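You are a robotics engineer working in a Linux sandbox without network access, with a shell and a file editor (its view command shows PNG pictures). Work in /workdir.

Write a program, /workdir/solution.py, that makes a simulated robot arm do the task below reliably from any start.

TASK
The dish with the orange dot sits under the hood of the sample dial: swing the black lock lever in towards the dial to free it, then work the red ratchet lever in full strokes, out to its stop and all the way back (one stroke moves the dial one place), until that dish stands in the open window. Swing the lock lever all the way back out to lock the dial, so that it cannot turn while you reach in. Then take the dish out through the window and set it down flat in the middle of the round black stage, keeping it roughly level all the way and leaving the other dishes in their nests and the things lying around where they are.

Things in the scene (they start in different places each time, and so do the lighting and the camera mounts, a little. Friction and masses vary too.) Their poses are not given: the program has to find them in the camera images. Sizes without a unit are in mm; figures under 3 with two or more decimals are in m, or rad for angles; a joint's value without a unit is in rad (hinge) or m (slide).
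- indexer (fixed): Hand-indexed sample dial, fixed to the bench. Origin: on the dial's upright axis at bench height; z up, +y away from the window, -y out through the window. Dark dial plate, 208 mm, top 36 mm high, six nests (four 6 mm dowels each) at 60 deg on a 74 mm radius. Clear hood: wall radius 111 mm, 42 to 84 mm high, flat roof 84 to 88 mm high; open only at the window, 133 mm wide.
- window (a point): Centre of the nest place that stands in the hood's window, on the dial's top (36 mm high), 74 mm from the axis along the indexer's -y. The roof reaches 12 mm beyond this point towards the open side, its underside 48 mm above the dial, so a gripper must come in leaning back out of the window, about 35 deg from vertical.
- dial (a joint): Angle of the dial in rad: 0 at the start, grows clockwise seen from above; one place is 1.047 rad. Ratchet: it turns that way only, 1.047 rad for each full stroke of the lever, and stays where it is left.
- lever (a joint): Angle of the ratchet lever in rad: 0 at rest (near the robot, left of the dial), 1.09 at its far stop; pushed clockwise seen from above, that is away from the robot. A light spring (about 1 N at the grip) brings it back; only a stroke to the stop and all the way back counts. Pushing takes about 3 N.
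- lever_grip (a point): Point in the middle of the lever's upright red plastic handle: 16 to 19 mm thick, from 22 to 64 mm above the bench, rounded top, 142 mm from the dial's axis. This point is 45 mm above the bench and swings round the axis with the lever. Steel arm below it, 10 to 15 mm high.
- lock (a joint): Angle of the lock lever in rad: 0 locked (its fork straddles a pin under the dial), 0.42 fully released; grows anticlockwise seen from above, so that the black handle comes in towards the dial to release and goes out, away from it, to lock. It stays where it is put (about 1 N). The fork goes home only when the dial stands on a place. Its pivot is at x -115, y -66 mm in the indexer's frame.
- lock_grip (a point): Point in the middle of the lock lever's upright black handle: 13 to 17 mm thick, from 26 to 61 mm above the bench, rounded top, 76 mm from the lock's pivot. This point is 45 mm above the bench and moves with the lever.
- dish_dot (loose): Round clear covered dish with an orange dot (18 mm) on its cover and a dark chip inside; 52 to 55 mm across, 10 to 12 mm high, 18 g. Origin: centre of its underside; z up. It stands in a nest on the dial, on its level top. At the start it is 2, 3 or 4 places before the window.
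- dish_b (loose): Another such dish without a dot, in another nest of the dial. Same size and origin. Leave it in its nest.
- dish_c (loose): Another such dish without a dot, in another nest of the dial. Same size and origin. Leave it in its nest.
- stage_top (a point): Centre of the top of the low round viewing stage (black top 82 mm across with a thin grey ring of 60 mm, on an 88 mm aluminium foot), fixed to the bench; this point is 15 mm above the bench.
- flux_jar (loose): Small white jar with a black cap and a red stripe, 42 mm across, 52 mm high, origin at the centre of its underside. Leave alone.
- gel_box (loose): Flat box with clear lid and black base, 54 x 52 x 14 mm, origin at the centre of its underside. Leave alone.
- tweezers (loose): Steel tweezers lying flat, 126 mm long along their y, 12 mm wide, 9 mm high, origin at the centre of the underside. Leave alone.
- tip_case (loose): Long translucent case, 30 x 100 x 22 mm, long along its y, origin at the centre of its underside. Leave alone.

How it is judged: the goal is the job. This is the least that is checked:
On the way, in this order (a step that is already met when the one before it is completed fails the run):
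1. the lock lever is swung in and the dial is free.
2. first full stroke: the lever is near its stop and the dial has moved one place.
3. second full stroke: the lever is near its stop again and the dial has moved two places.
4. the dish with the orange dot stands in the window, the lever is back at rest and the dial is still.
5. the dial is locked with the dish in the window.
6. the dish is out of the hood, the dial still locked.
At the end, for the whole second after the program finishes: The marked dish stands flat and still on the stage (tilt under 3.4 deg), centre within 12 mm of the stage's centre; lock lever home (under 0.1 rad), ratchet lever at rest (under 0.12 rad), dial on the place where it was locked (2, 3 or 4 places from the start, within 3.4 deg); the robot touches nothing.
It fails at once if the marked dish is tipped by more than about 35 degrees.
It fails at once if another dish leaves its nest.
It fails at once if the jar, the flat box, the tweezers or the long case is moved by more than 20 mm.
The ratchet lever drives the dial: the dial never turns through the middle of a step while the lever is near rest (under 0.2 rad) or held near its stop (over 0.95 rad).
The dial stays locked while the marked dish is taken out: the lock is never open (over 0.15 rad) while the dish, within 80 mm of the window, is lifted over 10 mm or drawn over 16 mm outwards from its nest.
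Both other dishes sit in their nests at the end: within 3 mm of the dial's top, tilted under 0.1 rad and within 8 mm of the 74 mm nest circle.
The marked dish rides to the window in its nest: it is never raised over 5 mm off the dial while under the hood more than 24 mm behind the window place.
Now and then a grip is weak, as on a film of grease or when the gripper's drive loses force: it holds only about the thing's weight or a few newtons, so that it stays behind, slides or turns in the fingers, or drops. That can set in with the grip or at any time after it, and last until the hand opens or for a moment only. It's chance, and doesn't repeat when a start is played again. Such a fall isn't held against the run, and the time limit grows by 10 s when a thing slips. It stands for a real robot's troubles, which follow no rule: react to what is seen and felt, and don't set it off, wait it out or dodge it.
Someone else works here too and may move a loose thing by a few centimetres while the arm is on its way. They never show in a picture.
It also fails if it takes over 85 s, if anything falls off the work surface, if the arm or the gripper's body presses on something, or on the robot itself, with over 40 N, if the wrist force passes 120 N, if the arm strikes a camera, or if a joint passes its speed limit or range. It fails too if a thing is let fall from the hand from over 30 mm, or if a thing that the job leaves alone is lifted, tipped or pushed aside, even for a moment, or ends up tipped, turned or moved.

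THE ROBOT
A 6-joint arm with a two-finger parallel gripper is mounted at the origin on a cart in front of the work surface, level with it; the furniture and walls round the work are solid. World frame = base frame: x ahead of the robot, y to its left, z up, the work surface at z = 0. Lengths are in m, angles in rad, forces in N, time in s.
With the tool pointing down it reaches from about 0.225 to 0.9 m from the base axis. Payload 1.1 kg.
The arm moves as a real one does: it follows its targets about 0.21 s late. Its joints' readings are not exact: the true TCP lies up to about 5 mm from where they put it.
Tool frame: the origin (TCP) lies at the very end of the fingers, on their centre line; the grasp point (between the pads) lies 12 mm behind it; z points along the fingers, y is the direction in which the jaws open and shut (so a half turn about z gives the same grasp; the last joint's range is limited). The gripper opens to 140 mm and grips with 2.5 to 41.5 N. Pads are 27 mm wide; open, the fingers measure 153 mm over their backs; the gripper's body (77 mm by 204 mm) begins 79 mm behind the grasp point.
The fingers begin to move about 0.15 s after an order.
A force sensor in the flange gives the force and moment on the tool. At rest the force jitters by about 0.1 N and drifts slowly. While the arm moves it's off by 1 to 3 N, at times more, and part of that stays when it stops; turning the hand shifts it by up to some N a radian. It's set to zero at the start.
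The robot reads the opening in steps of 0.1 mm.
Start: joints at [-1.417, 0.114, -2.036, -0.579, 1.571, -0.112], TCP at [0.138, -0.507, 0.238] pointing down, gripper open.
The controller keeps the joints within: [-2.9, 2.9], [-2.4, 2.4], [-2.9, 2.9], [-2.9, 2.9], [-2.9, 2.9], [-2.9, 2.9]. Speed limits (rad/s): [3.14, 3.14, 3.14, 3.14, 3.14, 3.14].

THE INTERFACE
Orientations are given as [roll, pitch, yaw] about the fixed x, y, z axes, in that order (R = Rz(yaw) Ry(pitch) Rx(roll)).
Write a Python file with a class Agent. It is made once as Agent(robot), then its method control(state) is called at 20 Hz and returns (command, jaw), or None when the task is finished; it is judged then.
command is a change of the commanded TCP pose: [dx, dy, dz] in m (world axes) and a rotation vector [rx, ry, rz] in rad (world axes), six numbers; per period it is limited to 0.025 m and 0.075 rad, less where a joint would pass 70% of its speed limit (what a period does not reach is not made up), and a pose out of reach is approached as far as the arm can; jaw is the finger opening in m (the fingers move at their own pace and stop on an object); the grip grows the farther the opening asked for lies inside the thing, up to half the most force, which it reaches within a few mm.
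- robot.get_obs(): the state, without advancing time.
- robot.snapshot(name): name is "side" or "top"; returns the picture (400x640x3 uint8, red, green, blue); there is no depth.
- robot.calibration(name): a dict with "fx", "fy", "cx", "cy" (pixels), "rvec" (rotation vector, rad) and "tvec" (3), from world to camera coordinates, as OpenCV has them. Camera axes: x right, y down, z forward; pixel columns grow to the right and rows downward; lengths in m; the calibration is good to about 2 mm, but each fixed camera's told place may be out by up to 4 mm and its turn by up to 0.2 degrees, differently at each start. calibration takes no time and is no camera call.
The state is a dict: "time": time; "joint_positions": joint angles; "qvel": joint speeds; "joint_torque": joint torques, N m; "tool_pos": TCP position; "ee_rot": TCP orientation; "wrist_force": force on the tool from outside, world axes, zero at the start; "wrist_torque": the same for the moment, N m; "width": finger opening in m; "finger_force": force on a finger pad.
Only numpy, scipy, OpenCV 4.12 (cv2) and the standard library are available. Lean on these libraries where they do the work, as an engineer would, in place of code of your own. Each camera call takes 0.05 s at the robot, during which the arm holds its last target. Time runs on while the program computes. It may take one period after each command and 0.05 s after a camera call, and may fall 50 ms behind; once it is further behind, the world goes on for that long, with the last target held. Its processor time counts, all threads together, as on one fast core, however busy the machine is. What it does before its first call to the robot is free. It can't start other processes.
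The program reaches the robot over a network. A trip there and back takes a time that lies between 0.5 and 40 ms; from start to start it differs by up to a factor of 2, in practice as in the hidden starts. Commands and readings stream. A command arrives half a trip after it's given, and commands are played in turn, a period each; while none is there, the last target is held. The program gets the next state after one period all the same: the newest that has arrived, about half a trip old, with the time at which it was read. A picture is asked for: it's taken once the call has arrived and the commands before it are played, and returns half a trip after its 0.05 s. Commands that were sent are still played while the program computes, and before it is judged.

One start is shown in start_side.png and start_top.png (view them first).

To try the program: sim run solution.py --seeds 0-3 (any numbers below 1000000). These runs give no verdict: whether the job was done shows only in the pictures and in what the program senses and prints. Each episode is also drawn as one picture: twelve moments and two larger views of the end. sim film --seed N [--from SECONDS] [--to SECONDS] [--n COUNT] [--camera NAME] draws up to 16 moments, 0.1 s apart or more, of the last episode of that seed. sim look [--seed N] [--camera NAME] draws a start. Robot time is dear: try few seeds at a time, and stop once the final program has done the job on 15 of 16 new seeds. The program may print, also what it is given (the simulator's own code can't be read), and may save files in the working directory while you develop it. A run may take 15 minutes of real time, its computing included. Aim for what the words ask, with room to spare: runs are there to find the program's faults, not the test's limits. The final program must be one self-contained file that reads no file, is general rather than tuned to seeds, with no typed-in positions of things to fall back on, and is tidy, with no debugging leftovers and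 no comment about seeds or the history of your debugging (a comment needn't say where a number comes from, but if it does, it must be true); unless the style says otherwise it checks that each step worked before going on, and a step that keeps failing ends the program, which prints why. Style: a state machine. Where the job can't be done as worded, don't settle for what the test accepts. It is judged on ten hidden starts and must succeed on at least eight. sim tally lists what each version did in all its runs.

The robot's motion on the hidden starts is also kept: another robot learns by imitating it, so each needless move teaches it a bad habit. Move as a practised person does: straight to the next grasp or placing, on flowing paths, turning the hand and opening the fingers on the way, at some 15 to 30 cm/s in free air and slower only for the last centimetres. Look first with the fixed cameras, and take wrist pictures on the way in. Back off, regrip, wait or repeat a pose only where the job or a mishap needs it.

```bash
cd /workdir; ls -la; sim --help; sim run --help; sim look --help; sim film --help; nproc; python3 -V
```

View /workdir/start_side.png

View /workdir/start_top.png

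```text
total 660
drwxr-xr-x  3 agent agent   4096 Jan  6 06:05 .
drwxr-xr-x 23 root  root    4096 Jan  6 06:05 ..
drwxr-xr-x  2 agent agent   4096 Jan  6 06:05 pics
-rw-r--r--  1 agent agent 385192 Jan  1  1970 start_side.png
-rw-r--r--  1 agent agent 272302 Jan  1  1970 start_top.png
usage: sim [-h] {run,look,film,tally} ...

positional arguments:
  {run,look,film,tally}

options:
  -h, --help            show this help message and exit
usage: sim run [-h] [--seeds SEEDS] [--film] program

positional arguments:
  program

options:
  -h, --help     show this help message and exit
  --seeds SEEDS
  --film
usage: sim look [-h] [--seed SEED] [--camera CAMERA]

options:
  -h, --help       show this help message and exit
  --seed SEED
  --camera CAMERA
usage: sim film [-h] [--seed SEED] [--from START] [--to STOP] [--n N]
                [--camera CAMERA]

options:
  -h, --help       show this help message and exit
  --seed SEED
  --from START
  --to STOP
  --n N
  --camera CAMERA
4
Python 3.13.15
```

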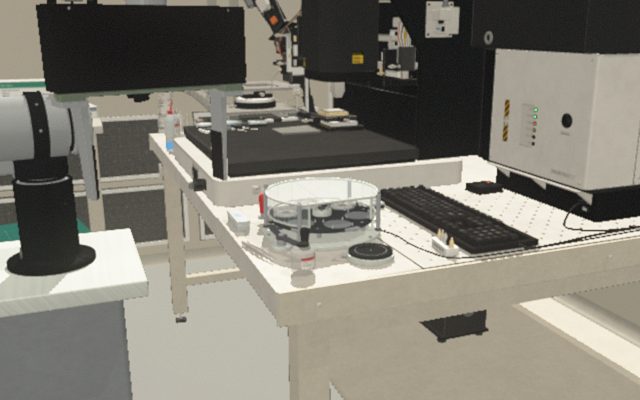

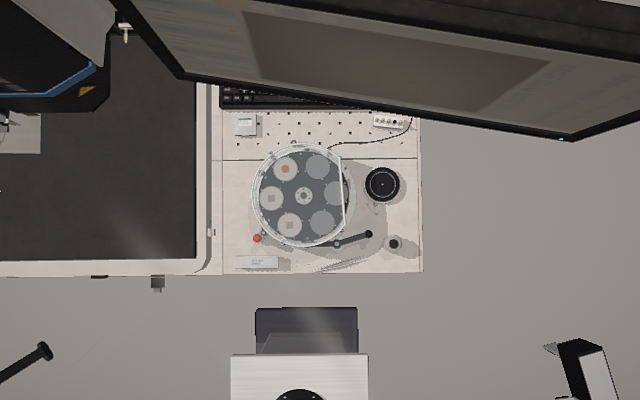

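```bash
cd /workdir; mkdir -p d; cat > grab.py <<'E'
import numpy as np, cv2, pickle, glob
class Agent:
    def __init__(s, robot):
        s.r=robot
    def control(s, st):
        n=len(glob.glob('/workdir/d/g*.pkl'))
        d={k:(s.r.snapshot(k),s.r.calibration(k)) for k in('top','side')}
        d['top2']=s.r.snapshot('top')
        d['st']=st
        import time,os
        pickle.dump(d,open('d/g%d_%d.pkl'%(time.time_ns(),os.getpid()),'wb'))
        print(st,d['top'][1],d['side'][1])
        return None
E
time sim run grab.py --seeds 0-7; ls d pics
```

```text
seed 0: ran (1.45 s)
  peaks (forces smoothed over 0.04 s; joint_speed as a share of its limit): {'wrist_N': 0.03, 'joint_speed': 0.0}
  printed:
    {'time': 0.0, 'joint_positions': array([-1.41700757,  0.11381296, -2.03697181, -0.57775438,  1.57080216,
           -0.11201998]), 'qvel': array([ 0.00066627, -0.00076779, -0.00137176, -0.00224621, -0.001683  ,
            0.00057329]), 'joint_torque': array([ 3.80768727e-02, -1.45485043e+01,  1.02764136e+01, -2.19887020e+00,
           -1.21248373e-02,  1.91251328e-02]), 'tool_pos': array([ 0.13778605, -0.50578968,  0.23772172]), 'ee_rot': array([-3.14133712e+00,  2.21941265e-03, -1.30498731e+00]), 'wrist_force': array([0., 0., 0.]), 'wrist_torque': array([-8.21015035e-05, -1.15519438e-03,  6.98789097e-04]), 'finger_force': 0.0, 'width': 0.13968} {'fx': 593.639499110883, 'fy': 593.639499110883, 'cx': 323.2563628602519, 'cy': 196.29825256132597, 'rvec': array([ 2.19298933, -2.18387756,  0.07430897]), 'tvec': array([-0.03836005,  0.53971797,  1.33736797])} {'fx': 658.7502358508643, 'fy': 658.7502358508643, 'cx': 333.12907742489705, 'cy': 206.06159706339307, 'rvec': array([ 1.79763412, -0.38237294,  0.26413387]), 'tvec': array([-0.50373984,  0.10773331,  1.18821146])}
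seed 1: ran (1.45 s)
  peaks (forces smoothed over 0.04 s; joint_speed as a share of its limit): {'wrist_N': 0.03, 'joint_speed': 0.0}
  printed:
    {'time': 0.0, 'joint_positions': array([-1.41699824,  0.11382151, -2.03698482, -0.57776367,  1.57080479,
           -0.11199532]), 'qvel': array([-4.22471202e-04, -3.00482501e-07, -1.13955225e-03, -1.65648437e-03,
            1.34662951e-03,  1.94703782e-03]), 'joint_torque': array([  0.04846383, -14.61131416,  10.30012027,  -2.19175691,
             0.04080481,   0.04457035]), 'tool_pos': array([ 0.13779082, -0.5057847 ,  0.23771257]), 'ee_rot': array([-3.14133319e+00,  2.23131496e-03, -1.30500264e+00]), 'wrist_force': array([0., 0., 0.]), 'wrist_torque': array([0.01338936, 0.00892573, 0.00504526]), 'finger_force': 0.0, 'width': 0.13968} {'fx': 593.639499110883, 'fy': 593.639499110883, 'cx': 323.2563628602519, 'cy': 196.29825256132597, 'rvec': array([ 2.18273523, -2.2251272 ,  0.05407232]), 'tvec': array([-0.04648699,  0.50966832,  1.34700156])} {'fx': 658.7502358508643, 'fy': 658.7502358508643, 'cx': 333.12907742489705, 'cy': 206.06159706339307, 'rvec': array([ 1.83423949, -0.37002907,  0.26120724]), 'tvec': array([-0.50867656,  0.08634023,  1.19097716])}
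seed 2: ran (1.45 s)
  peaks (forces smoothed over 0.04 s; joint_speed as a share of its limit): {'wrist_N': 0.03, 'joint_speed': 0.0}
  printed:
    {'time': 0.0, 'joint_positions': array([-1.41698569,  0.11382183, -2.03697882, -0.57775525,  1.57079464,
           -0.11198784]), 'qvel': array([-0.00061881, -0.00098328,  0.00120609, -0.00102291,  0.00058375,
           -0.00058438]), 'joint_torque': array([ 3.82489436e-02, -1.46535357e+01,  1.02745418e+01, -2.19982507e+00,
           -7.77860335e-03, -3.45372088e-02]), 'tool_pos': array([ 0.13779493, -0.50578401,  0.23771394]), 'ee_rot': array([-3.14134298e+00,  2.23516734e-03, -1.30499757e+00]), 'wrist_force': array([0., 0., 0.]), 'wrist_torque': array([-0.00020554,  0.00194518,  0.00146685]), 'finger_force': 0.0, 'width': 0.13968} {'fx': 593.639499110883, 'fy': 593.639499110883, 'cx': 323.2563628602519, 'cy': 196.29825256132597, 'rvec': array([ 2.15571195, -2.21967592,  0.0650593 ]), 'tvec': array([-0.03357297,  0.52465528,  1.36395404])} {'fx': 658.7502358508643, 'fy': 658.7502358508643, 'cx': 333.12907742489705, 'cy': 206.06159706339307, 'rvec': array([ 1.79969144, -0.36752307,  0.25647813]), 'tvec': array([-0.50914646,  0.12438402,  1.19224646])}
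seed 3: ran (1.45 s)
  peaks (forces smoothed over 0.04 s; joint_speed as a share of its limit): {'wrist_N': 0.03, 'joint_speed': 0.0}
  printed:
    {'time': 0.0, 'joint_positions': array([-1.41699474,  0.11382015, -2.03698813, -0.57775631,  1.57081734,
           -0.11200023]), 'qvel': array([-0.00087809,  0.0005088 ,  0.00037719, -0.0007095 , -0.00068126,
           -0.00021465]), 'joint_torque': array([-1.84050219e-03, -1.47244720e+01,  1.02637509e+01, -2.14608768e+00,
            1.48241829e-02, -6.90321821e-03]), 'tool_pos': array([ 0.13779499, -0.50578064,  0.23771058]), 'ee_rot': array([-3.14131967e+00,  2.23916219e-03, -1.30499422e+00]), 'wrist_force': array([0., 0., 0.]), 'wrist_torque': array([-0.0105407 ,  0.00165096,  0.00803544]), 'finger_force': 0.0, 'width': 0.13968} {'fx': 593.639499110883, 'fy': 593.639499110883, 'cx': 323.2563628602519, 'cy': 196.29825256132597, 'rvec': array([ 2.18050366, -2.2083676 ,  0.04988541]), 'tvec': array([-0.04111807,  0.52096885,  1.36547143])} {'fx': 658.7502358508643, 'fy': 658.7502358508643, 'cx': 333.12907742489705, 'cy': 206.06159706339307, 'rvec': array([ 1.82600936, -0.34041655,  0.29782254]), 'tvec': array([-0.51042421,  0.07375185,  1.19730204])}
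seed 4: ran (1.46 s)
  peaks (forces smoothed over 0.04 s; joint_speed as a share of its limit): {'wrist_N': 0.03, 'joint_speed': 0.0}
  printed:
    {'time': 0.0, 'joint_positions': array([-1.41699605,  0.1138219 , -2.03698145, -0.57774884,  1.57080673,
           -0.11200087]), 'qvel': array([-2.93098061e-04,  9.49818509e-05, -2.42925342e-04, -2.29372634e-03,
           -1.09689878e-03,  9.47803462e-04]), 'joint_torque': array([  0.02989562, -14.69069973,  10.26353633,  -2.18083035,
            -0.05061483,  -0.02624543]), 'tool_pos': array([ 0.13779207, -0.50578237,  0.23771167]), 'ee_rot': array([-3.14132992e+00,  2.24287888e-03, -1.30499489e+00]), 'wrist_force': array([0., 0., 0.]), 'wrist_torque': array([ 0.00186984, -0.00349722,  0.01636527]), 'finger_force': 0.0, 'width': 0.13968} {'fx': 593.639499110883, 'fy': 593.639499110883, 'cx': 323.2563628602519, 'cy': 196.29825256132597, 'rvec': array([ 2.15558733, -2.22434079,  0.08348725]), 'tvec': array([-0.0417614 ,  0.54785434,  1.33014774])} {'fx': 658.7502358508643, 'fy': 658.7502358508643, 'cx': 333.12907742489705, 'cy': 206.06159706339307, 'rvec': array([ 1.81742297, -0.35279868,  0.30019858]), 'tvec': array([-0.52178517,  0.09800005,  1.18213474])}
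seed 5: ran (1.46 s)
  peaks (forces smoothed over 0.04 s; joint_speed as a share of its limit): {'wrist_N': 0.03, 'joint_speed': 0.0}
  printed:
    {'time': 0.0, 'joint_positions': array([-1.41699403,  0.11381201, -2.03698388, -0.57777053,  1.57080851,
           -0.11201259]), 'qvel': array([ 0.00030679,  0.00138376, -0.00056267, -0.00299618,  0.000115  ,
            0.00054854]), 'joint_torque': array([  0.03463347, -14.77848767,  10.21556052,  -2.15875352,
            -0.06347054,   0.02226544]), 'tool_pos': array([ 0.13779412, -0.50578605,  0.23771901]), 'ee_rot': array([-3.14133139e+00,  2.21370279e-03, -1.30498117e+00]), 'wrist_force': array([0., 0., 0.]), 'wrist_torque': array([-0.01574979, -0.00553937, -0.00134368]), 'finger_force': 0.0, 'width': 0.13968} {'fx': 593.639499110883, 'fy': 593.639499110883, 'cx': 323.2563628602519, 'cy': 196.29825256132597, 'rvec': array([ 2.16490246, -2.20518093,  0.08435121]), 'tvec': array([-0.04199493,  0.53070931,  1.35859219])} {'fx': 658.7502358508643, 'fy': 658.7502358508643, 'cx': 333.12907742489705, 'cy': 206.06159706339307, 'rvec': array([ 1.80796158, -0.35233992,  0.2406758 ]), 'tvec': array([-0.49543004,  0.1054411 ,  1.20059938])}
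seed 6: ran (1.46 s)
  peaks (forces smoothed over 0.04 s; joint_speed as a share of its limit): {'wrist_N': 0.03, 'joint_speed': 0.0}
  printed:
    {'time': 0.0, 'joint_positions': array([-1.41700841,  0.11381048, -2.03698422, -0.57776031,  1.57079155,
           -0.11198945]), 'qvel': array([-0.00097215,  0.00107957,  0.00032088, -0.00241804, -0.00087462,
            0.00106526]), 'joint_torque': array([  0.01500127, -14.69575523,  10.27137263,  -2.13594343,
             0.03806202,   0.02138399]), 'tool_pos': array([ 0.13778256, -0.50578615,  0.23771808]), 'ee_rot': array([-3.14134729e+00,  2.22457188e-03, -1.30501868e+00]), 'wrist_force': array([0., 0., 0.]), 'wrist_torque': array([ 0.00194804, -0.01054001,  0.00726772]), 'finger_force': 0.0, 'width': 0.13968} {'fx': 593.639499110883, 'fy': 593.639499110883, 'cx': 323.2563628602519, 'cy': 196.29825256132597, 'rvec': array([ 2.21336275, -2.1630806 ,  0.06082388]), 'tvec': array([-0.07005368,  0.51838304,  1.36518334])} {'fx': 658.7502358508643, 'fy': 658.7502358508643, 'cx': 333.12907742489705, 'cy': 206.06159706339307, 'rvec': array([ 1.82106809, -0.35304745,  0.27414669]), 'tvec': array([-0.50192642,  0.09393018,  1.20514404])}
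seed 7: ran (1.46 s)
  peaks (forces smoothed over 0.04 s; joint_speed as a share of its limit): {'wrist_N': 0.03, 'joint_speed': 0.0}
  printed:
    {'time': 0.0, 'joint_positions': array([-1.41700499,  0.11382222, -2.0369862 , -0.57777411,  1.57080681,
           -0.11200957]), 'qvel': array([-0.00074885, -0.00021836,  0.00028808, -0.00144917,  0.00093526,
           -0.00033678]), 'joint_torque': array([  0.02865188, -14.64175163,  10.23254937,  -2.0902638 ,
            -0.04448034,  -0.06664619]), 'tool_pos': array([ 0.13778815, -0.50578736,  0.23771315]), 'ee_rot': array([-3.14133209e+00,  2.22278462e-03, -1.30499514e+00]), 'wrist_force': array([0., 0., 0.]), 'wrist_torque': array([ 0.0124206 , -0.0043293 , -0.01146799]), 'finger_force': 0.0, 'width': 0.13968} {'fx': 593.639499110883, 'fy': 593.639499110883, 'cx': 323.2563628602519, 'cy': 196.29825256132597, 'rvec': array([ 2.19320634, -2.22872168,  0.08104988]), 'tvec': array([-0.06431799,  0.51754354,  1.33970913])} {'fx': 658.7502358508643, 'fy': 658.7502358508643, 'cx': 333.12907742489705, 'cy': 206.06159706339307, 'rvec': array([ 1.7983269 , -0.33182681,  0.28882113]), 'tvec': array([-0.50578209,  0.08590535,  1.20775663])}
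8 run
d:
g1799215856237104162_885.pkl
g1799215856313014345_883.pkl
g1799215856348553572_881.pkl
g1799215856410582010_880.pkl
g1799215873486224852_929.pkl
g1799215873496824744_924.pkl
g1799215873564153268_927.pkl
g1799215874921239580_934.pkl

pics:

real	0m38.082s
user	0m0.063s
sys	0m0.025s
```

```bash
cd /workdir; cat > ren.py <<'E'
import pickle,glob,os,numpy as np,cv2
tv=[-0.03836005,-0.04648699,-0.03357297,-0.04111807,-0.0417614,-0.04199493,-0.07005368,-0.06431799]
for f in glob.glob('d/g*'):
    d=pickle.load(open(f,'rb')); i=np.argmin(abs(np.array(tv)-d['top'][1]['tvec'][0])); os.rename(f,f'd/s{i}.pkl')
T=[];S=[]
for i in range(8):
    d=pickle.load(open(f'd/s{i}.pkl','rb'))
    for k in('top','side'):
        c=d[k][1];R=cv2.Rodrigues(c['rvec'])[0];print(k,-R.T@c['tvec'])
    T.append(cv2.resize(d['top'][0][90:290,210:440,::-1],None,fx=2.2,fy=2.2,interpolation=cv2.INTER_CUBIC))
    S.append(cv2.resize(d['side'][0][150:300,210:440,::-1],None,fx=2.2,fy=2.2,interpolation=cv2.INTER_CUBIC))
    print(np.std(d['top'][0].astype(float)-d['top2']))
cv2.imwrite('d/T.png',np.vstack([np.hstack(T[:4]),np.hstack(T[4:])]))
cv2.imwrite('d/S.png',np.vstack([np.hstack(S[:4]),np.hstack(S[4:])]))
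d=pickle.load(open(f'd/s0.pkl','rb'))
cv2.imwrite('d/t0.png',cv2.resize(d['top'][0][120:290,230:440,::-1],None,fx=6,fy=6,interpolation=cv2.INTER_CUBIC))
cv2.imwrite('d/s0.png',cv2.resize(d['side'][0][150:300,210:440,::-1],None,fx=6,fy=6,interpolation=cv2.INTER_CUBIC))
E
python3 ren.py
```

View /workdir/d/T.png

View /workdir/d/S.png

View /workdir/d/t0.png

View /workdir/d/s0.png

```text
top [ 0.45005306 -0.03417718  1.370257  ]
side [ 0.03154243 -1.23204089  0.3978531 ]
0.9184081929512264
top [ 0.45230284 -0.04562274  1.36736124]
side [ 0.04906894 -1.22684138  0.42081532]
0.9604199825637297
top [ 0.43682148 -0.05219085  1.39399571]
side [ 0.05359471 -1.23312613  0.41554865]
0.9729535572502792
top [ 0.45230451 -0.05274148  1.38933453]
side [ 0.03120108 -1.2364759   0.41189587]
0.9977587810501557
top [ 0.45408277 -0.04712564  1.36483311]
side [ 0.03817848 -1.22488238  0.42132159]
0.9931109654246811
top [ 0.42787357 -0.04657874  1.39425368]
side [ 0.06112509 -1.23683933  0.40558578]
1.0093852308428664
top [ 0.436538   -0.06580165  1.39372119]
side [ 0.035211   -1.2389783   0.42049745]
1.0006118757033335
top [ 0.45412562 -0.03564013  1.36356458]
side [ 0.03383169 -1.25217076  0.39089016]
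1.0600951148322737
```

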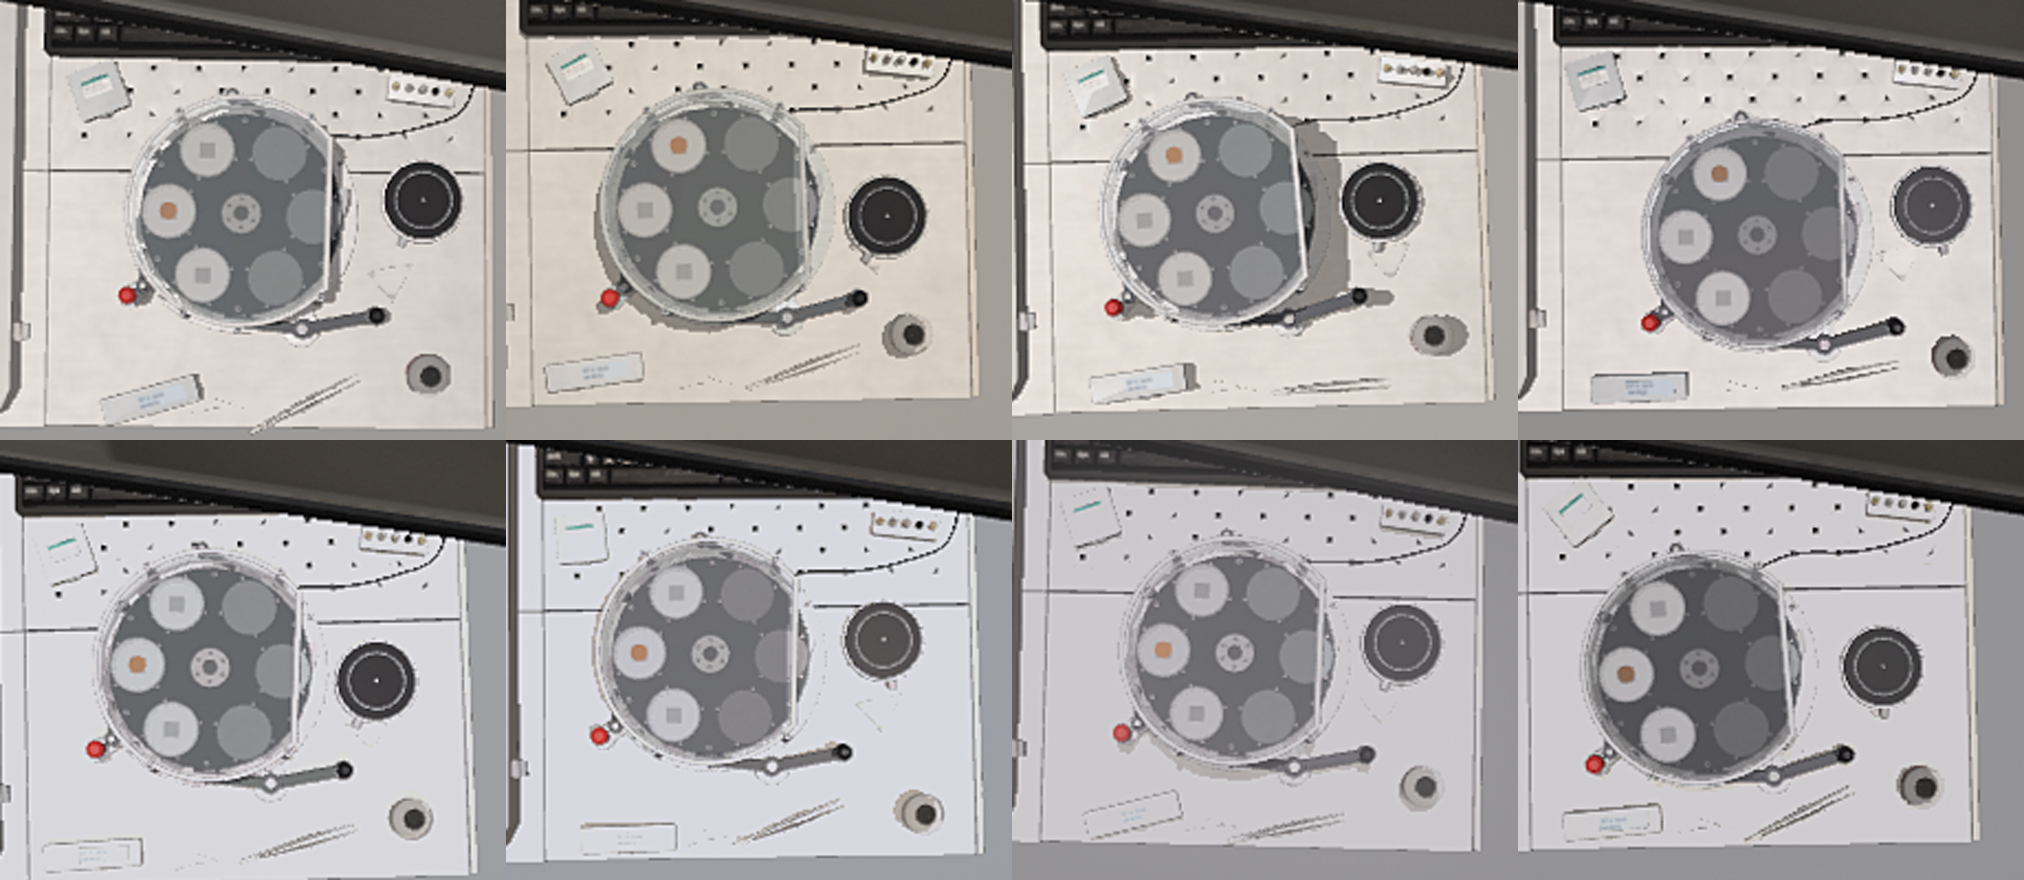

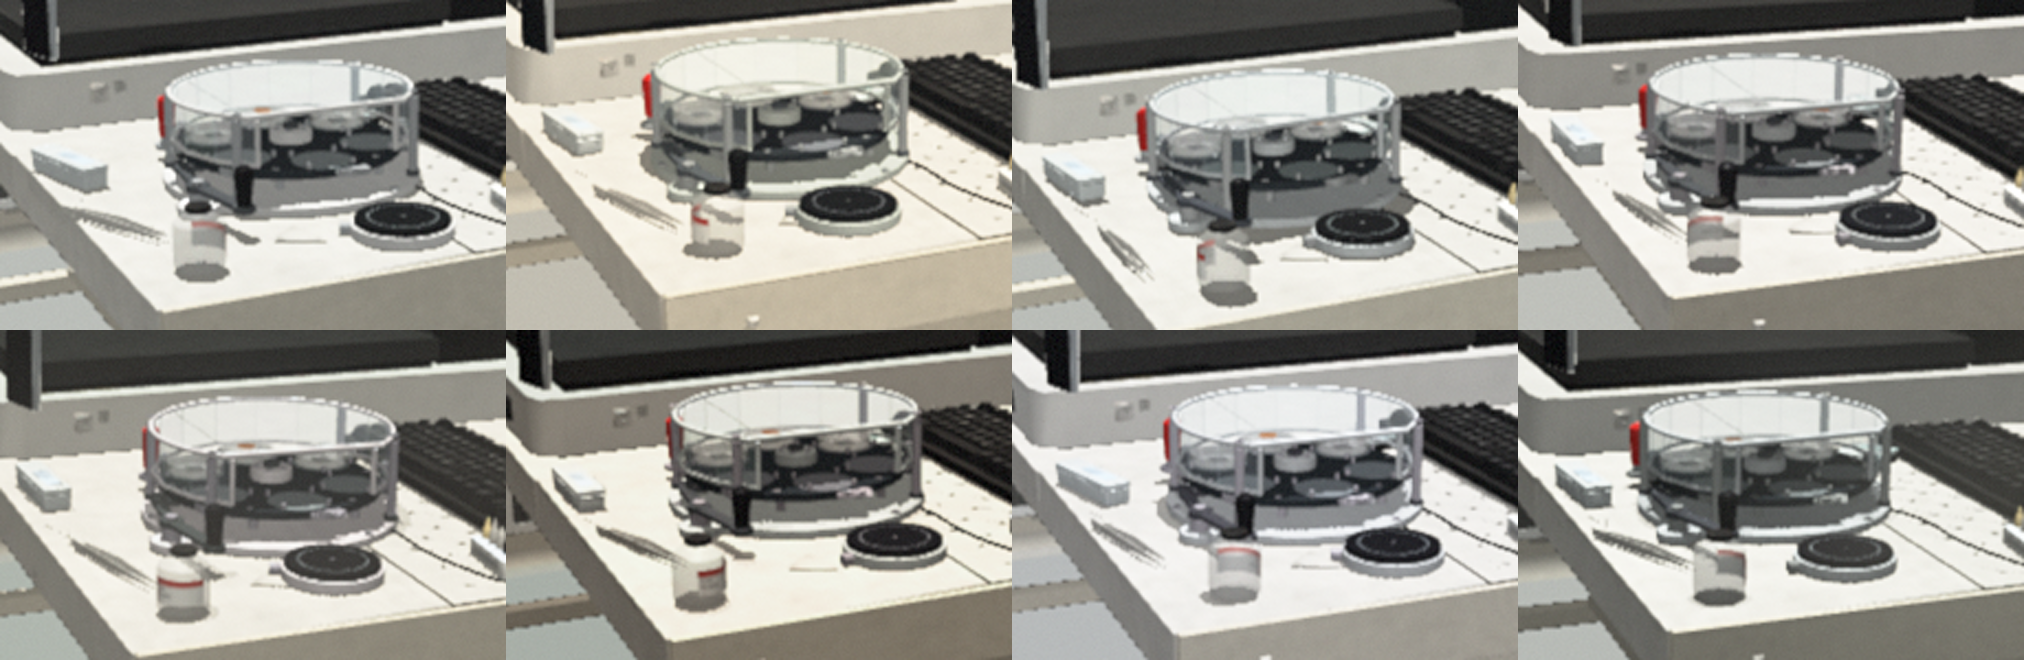

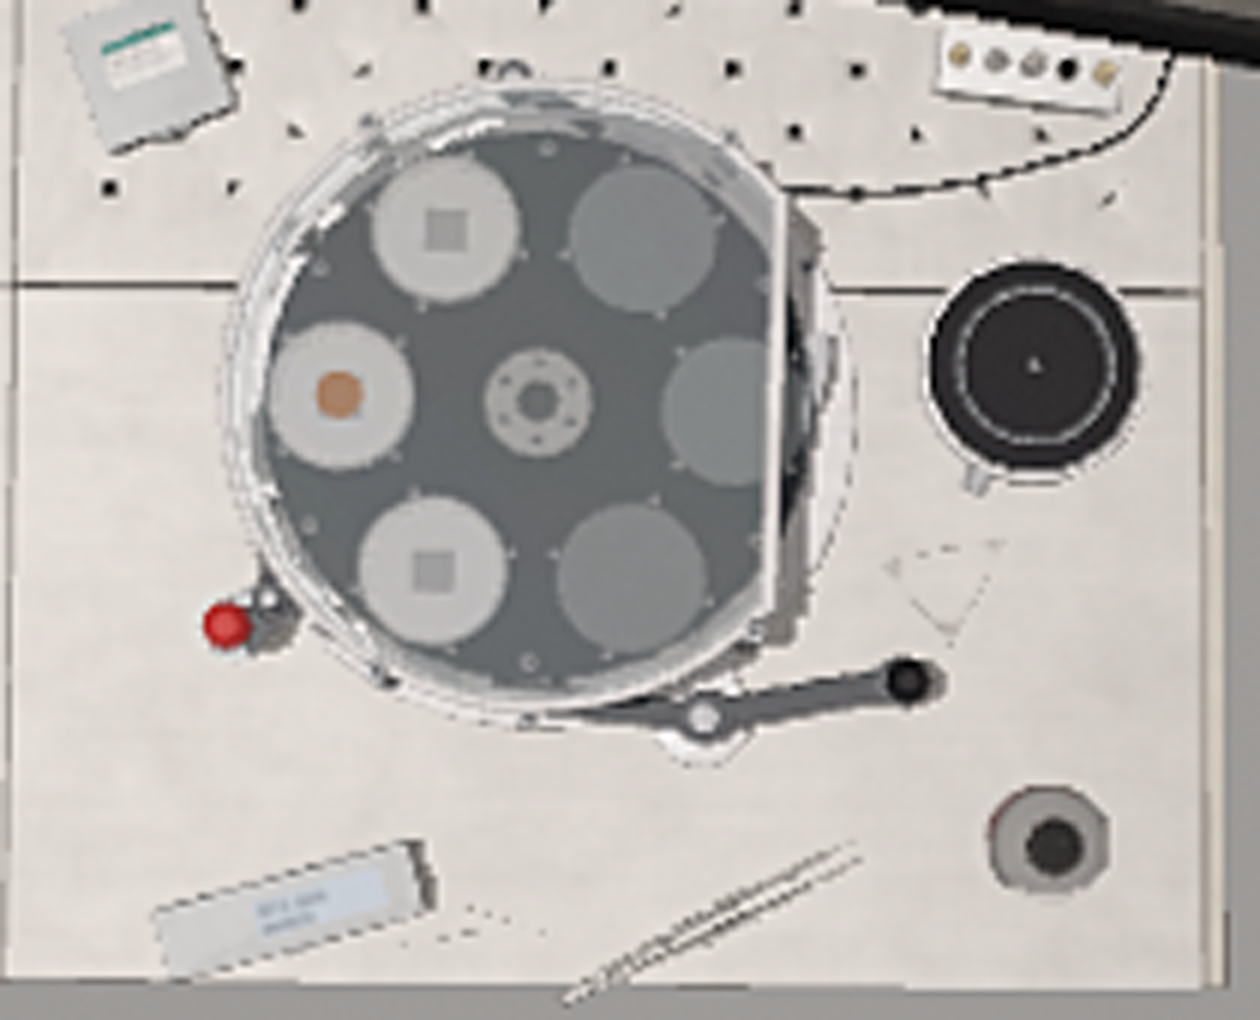

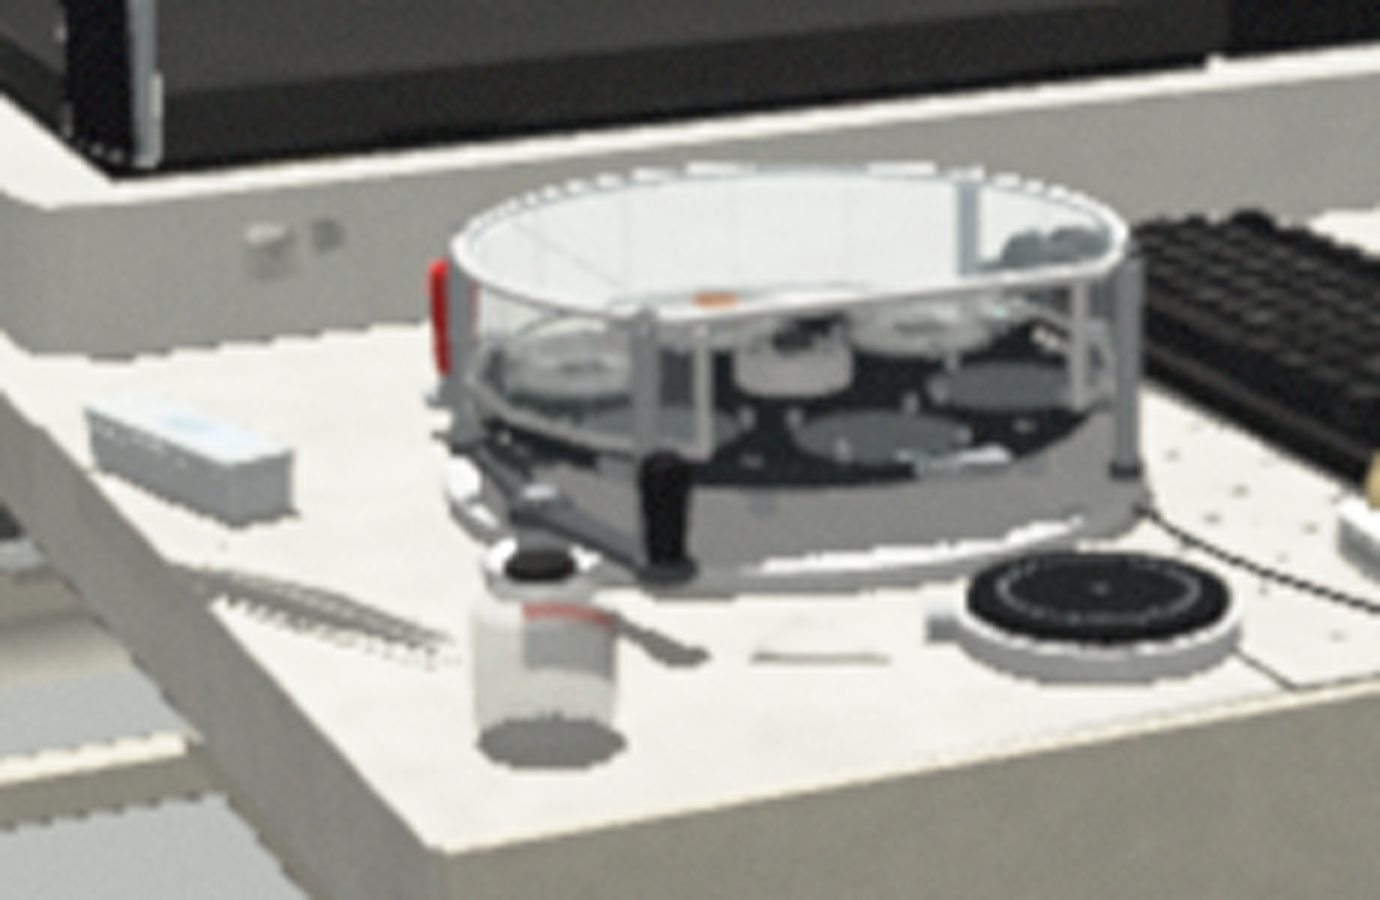

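```bash
cd /workdir; cat > per.py <<'E'
import numpy as np, cv2, pickle
from scipy import ndimage, optimize
class View:
    def __init__(s,img,c):
        s.img=img.astype(np.float32); s.grey=s.img.mean(2)
        s.K=np.array([[c['fx'],0,c['cx']],[0,c['fy'],c['cy']],[0,0,1]])
        s.R=cv2.Rodrigues(np.array(c['rvec'],float))[0]; s.t=np.array(c['tvec']); s.eye=-s.R.T@s.t
    def px(s,xy,z):
        xy=np.asarray(xy); p=(xy@s.R[:,:2].T+s.R[:,2]*z+s.t)@s.K.T
        return p[...,:2]/p[...,2:]
    def ray(s,uv): return s.R.T@np.linalg.solve(s.K,[uv[0],uv[1],1])
    def at(s,uv,z):
        d=s.ray(uv); return (s.eye+d*(z-s.eye[2])/d[2])[:2]
    def sample(s,xy,z,im=None):
        uv=s.px(xy,z); return ndimage.map_coordinates(s.grey if im is None else im,[uv[...,1],uv[...,0]],order=1,mode='nearest')
    def circle(s,c,r,z,sign,span=.005):
        a=np.linspace(0,2*np.pi,48,endpoint=False);u=np.c_[np.cos(a),np.sin(a)]
        for it in range(2):
            rs=r+np.linspace(-span,span,21)
            P=c+u[:,None]*rs[None,:,None]
            g=sign*(s.sample(P-u[:,None]*.0012,z)-s.sample(P+u[:,None]*.0012,z))
            k=g.argmax(1);pts=P[np.arange(48),k]
            f=optimize.least_squares(lambda p:(np.linalg.norm(pts-p[:2],axis=1)-p[2])*1e3,[*c,r],loss='cauchy',f_scale=.5,x_scale=1e-3)
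            c=f.x[:2]
        return c,f.x[2],np.mean(abs(f.fun)<1)
def blobs(sc,th):
    n,l,st,ce=cv2.connectedComponentsWithStats((sc>th).astype(np.uint8))
    return [(st[i,4],ndimage.center_of_mass(sc,l,i)[::-1]) for i in range(1,n) if st[i,4]>12]
def tri(vs,uvs):
    A=0;b=0
    for v,uv in zip(vs,uvs):
        d=v.ray(uv);d/=np.linalg.norm(d);M=np.eye(3)-np.outer(d,d);A=A+M;b=b+M@v.eye
    return np.linalg.solve(A,b)
U=lambda a:np.array([np.cos(a),np.sin(a)])
if __name__=='__main__':
  np.set_printoptions(precision=1,suppress=True,linewidth=200)
  out=[]
  for i in range(8):
    d=pickle.load(open(f'd/s{i}.pkl','rb'));v=View(*d['top']);w=View(*d['side'])
    r,g,b=v.img.transpose(2,0,1)
    red=blobs((r-g)-np.abs(g-b)*2,35);org=blobs(np.minimum(r-g,(g-b)*1.5),18)
    print(i,[(a,np.round(c)) for a,c in red],[(a,np.round(c)) for a,c in org])
    f=lambda L:min(L,key=lambda x:np.hypot(x[1][0]-290,x[1][1]-200))[1]
    print(' col',v.img[round(f(red)[1]),round(f(red)[0])],v.img[round(f(org)[1]),round(f(org)[0])])
    R=v.at(f(red),.056);O=v.at(f(org),.047)
    c=R-.142*U(np.radians(128))
    best=max(((v.circle(c+[dx,dy],.02,.05,1,.008)) for dx in(-.008,0,.008) for dy in (-.008,0,.008)),key=lambda x:x[2]-abs(x[1]-.02)*100)
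    c=best[0];yaw=np.arctan2(*(R-c)[::-1])-np.radians(128)
    N=[v.circle(c+.074*U(yaw-np.pi/2+k*np.pi/3),.028,.045 if k in(2,3,4) else .036,1) for k in range(6)]
    P=np.array([n[0] for n in N]);cc=P.mean(0);Z=(P-cc)@[1,1j]
    yaw=np.angle(np.sum(Z*np.exp(-1j*(-np.pi/2+np.arange(6)*np.pi/3))))
    M=np.array([U(yaw),U(yaw+np.pi/2)]);loc=lambda p:M@(p-cc)*1e3
    print(' c',cc*1e3,'yaw',np.degrees(yaw).round(1),'hub',loc(c),round(best[1]*1e3,1),best[2],'dot',loc(O))
    print(' ',[(loc(n[0]),float(round(n[1]*1e3,1)),float(round(n[2],2))) for n in N])
    L=v.circle(cc+M.T@[-.098,-.14],.008,.054,-1);pv=v.circle(cc+M.T@[-.115,-.066],.005,.025,1,.003)
    l=loc(L[0])-[-115,-66]
    print('  red',np.hypot(*loc(R)).round(1),np.degrees(np.arctan2(*loc(R)[::-1])).round(2),'lock',loc(L[0]),L[1:],np.hypot(*l).round(1),np.degrees(np.arctan2(l[1],l[0])).round(1),'piv',loc(pv[0]))
    im=cv2.resize(d['side'][0][150:300,210:440,::-1],None,fx=4,fy=4,interpolation=cv2.INTER_CUBIC)
    for p,z in[(R,.064),(R,.022),(L[0],.061),(L[0],.026),(O,.047),(c,.05)]+[(cc+.111*U(a),.088) for a in np.arange(0,6.28,.3)]:
        uv=(w.px(p,z)-[210,150]+.5)*4;cv2.circle(im,tuple(int(x) for x in uv),2,(0,255,0),-1)
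    out.append(im)
    G=np.stack(np.meshgrid(np.arange(.2,-.2,-.0004),np.arange(.2,-.2,-.0004),indexing='ij'),-1)
    acc=(acc if i else 0)+v.sample(cc+G@M,.085)/8
  cv2.imwrite('d/S.png',np.vstack([np.hstack(out[:2]),np.hstack(out[2:4]),np.hstack(out[4:6])]));cv2.imwrite('d/T.png',acc)
E
python3 per.py
```

View /workdir/d/S.png

View /workdir/d/T.png

```text
0 [(np.int32(50), array([267., 224.]))] [(np.int32(67), array([97., 96.])), (np.int32(48), array([286., 185.]))]
 col [210.  84.  81.] [168. 130. 105.]
 c [559.8 -27. ] yaw -1.7 hub [-0.5  0.1] 19.9 1.0 dot [ 0.5 74.5]
  [(array([ -0.2, -74.1]), 27.8, 0.65), (array([ 64. , -36.8]), 27.7, 0.85), (array([64.2, 37.1]), 27.4, 0.85), (array([-0.1, 73.8]), 27.4, 0.88), (array([-63.9,  37. ]), 27.4, 0.9), (array([-64.1, -37. ]), 27.8, 0.85)]
  red 142.0 127.9 lock [ -99.3 -140.4] (np.float64(0.00847101516842198), np.float64(0.6875)) 76.0 -78.1 piv [-115.4  -66.3]
1 [(np.int32(54), array([257., 225.]))] [(np.int32(15), array([120.,  34.])), (np.int32(61), array([79., 92.])), (np.int32(51), array([288., 156.]))]
 col [211.  77.  72.] [170. 128.  99.]
 c [536.2 -17.4] yaw 1.3 hub [-0.4 -0.1] 19.6 1.0 dot [64.2 37. ]
  [(array([ -0. , -73.8]), 27.5, 0.75), (array([ 63.9, -36.9]), 27.7, 0.81), (array([64., 37.]), 27.3, 0.92), (array([ 0.1, 73.7]), 27.5, 0.85), (array([-64.1,  36.9]), 27.4, 0.94), (array([-63.9, -36.8]), 27.7, 0.81)]
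  red 141.6 128.08 lock [ -98.1 -138.1] (np.float64(0.00857304970469541), np.float64(0.7291666666666666)) 74.1 -76.8 piv [-115.   -66.6]
2 [(np.int32(50), array([255., 229.]))] [(np.int32(35), array([90., 98.])), (np.int32(47), array([283., 160.]))]
 col [212.  88.  84.] [177. 134. 104.]
 c [545.2  -0.8] yaw 3.5 hub [-0.8 -0.3] 19.6 1.0 dot [64.4 37.3]
  [(array([ -0.1, -73.9]), 27.2, 0.73), (array([ 64.2, -37. ]), 27.7, 0.9), (array([64.2, 37. ]), 27.4, 0.79), (array([ 0.2, 74.1]), 27.4, 0.73), (array([-64.3,  36.6]), 27.3, 0.92), (array([-64.2, -36.9]), 27.8, 0.85)]
  red 142.3 127.97 lock [ -98.4 -140.2] (np.float64(0.008367433947484876), np.float64(0.6666666666666666)) 76.0 -77.4 piv [-115.6  -66.9]
3 [(np.int32(51), array([269., 236.]))] [(np.int32(53), array([92., 97.])), (np.int32(40), array([301., 168.]))]
 col [203.  86.  83.] [152. 117.  98.]
 c [518.8 -36.6] yaw 0.8 hub [-0.2 -0.2] 19.7 0.9583333333333334 dot [64.6 37.5]
  [(array([  0.1, -73.8]), 27.5, 0.79), (array([ 63.8, -37. ]), 27.7, 0.83), (array([64.1, 37. ]), 27.4, 0.96), (array([ 0.1, 74. ]), 27.5, 0.92), (array([-64.1,  36.9]), 27.5, 1.0), (array([-64.1, -37.1]), 27.6, 0.92)]
  red 141.8 128.07 lock [ -97.8 -139.6] (np.float64(0.008550520859540788), np.float64(0.6666666666666666)) 75.5 -76.9 piv [-115.5  -66.9]
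4 [(np.int32(51), array([253., 230.]))] [(np.int32(50), array([ 80., 112.])), (np.int32(46), array([272., 191.]))]
 col [212. 101.  96.] [177. 133. 102.]
 c [553.1 -18.6] yaw -4.1 hub [-0.2  0.1] 19.5 1.0 dot [ 0.3 74.1]
  [(array([  0.1, -73.8]), 27.7, 0.75), (array([ 63.9, -36.9]), 27.6, 0.81), (array([63.9, 36.9]), 27.4, 0.83), (array([ 0. , 73.6]), 27.4, 0.88), (array([-64.1,  37. ]), 27.5, 0.88), (array([-63.8, -36.8]), 27.5, 0.79)]
  red 141.5 128.04 lock [ -98.1 -137.8] (np.float64(0.00890541517578814), np.float64(0.75)) 73.8 -76.7 piv [-114.6  -66.4]
5 [(np.int32(46), array([252., 224.]))] [(np.int32(62), array([93., 98.])), (np.int32(43), array([270., 186.]))]
 col [211.  98.  92.] [177. 132. 105.]
 c [550.6  -4.6] yaw -2.1 hub [-0.6 -0.2] 19.2 1.0 dot [ 0.1 74.2]
  [(array([  0.1, -73.6]), 27.6, 0.67), (array([ 63.7, -36.9]), 27.6, 0.75), (array([64.1, 37.2]), 27.4, 0.71), (array([ 0.3, 73.6]), 27.2, 0.94), (array([-64. ,  36.8]), 27.3, 0.94), (array([-64.2, -37.2]), 27.7, 0.77)]
  red 141.6 128.12 lock [ -99.5 -138. ] (np.float64(0.00913522051356758), np.float64(0.7083333333333334)) 73.6 -77.8 piv [-115.1  -66.5]
6 [(np.int32(49), array([259., 223.]))] [(np.int32(31), array([89., 87.])), (np.int32(44), array([278., 185.]))]
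 col [200. 102. 101.] [184. 139. 111.]
 c [540.1 -29.6] yaw -1.1 hub [-0.2 -0. ] 19.5 1.0 dot [ 0.3 74.5]
  [(array([ -0.5, -74.2]), 27.9, 0.71), (array([ 64.3, -36.9]), 27.8, 0.79), (array([64.5, 37.2]), 27.6, 0.77), (array([-0.2, 74. ]), 27.2, 0.83), (array([-64.,  37.]), 27.4, 0.83), (array([-64.1, -37.1]), 27.7, 0.81)]
  red 142.4 128.01 lock [ -99.2 -138.3] (np.float64(0.009527790326633524), np.float64(0.7916666666666666)) 74.0 -77.7 piv [-115.6  -66.9]
7 [(np.int32(55), array([244., 237.]))] [(np.int32(27), array([74., 93.])), (np.int32(43), array([259., 196.]))]
 col [201.  90.  86.] [136. 104.  82.]
 c [522.4  -2.5] yaw 3.8 hub [-0.4 -0.1] 19.5 1.0 dot [ 0.5 74.3]
  [(array([ -0. , -73.9]), 27.8, 0.67), (array([ 63.8, -37. ]), 27.7, 0.88), (array([64.1, 37. ]), 27.4, 0.92), (array([ 0.1, 74. ]), 27.4, 1.0), (array([-64.1,  36.8]), 27.4, 0.94), (array([-63.9, -37. ]), 27.6, 0.85)]
  red 141.8 128.01 lock [ -98.5 -138.2] (np.float64(0.009024424342321365), np.float64(0.75)) 74.1 -77.1 piv [-115.3  -66.4]
[ WARN:0@7.421] global loadsave.cpp:1063 imwrite_ Unsupported depth image for selected encoder is fallbacked to CV_8U.
```

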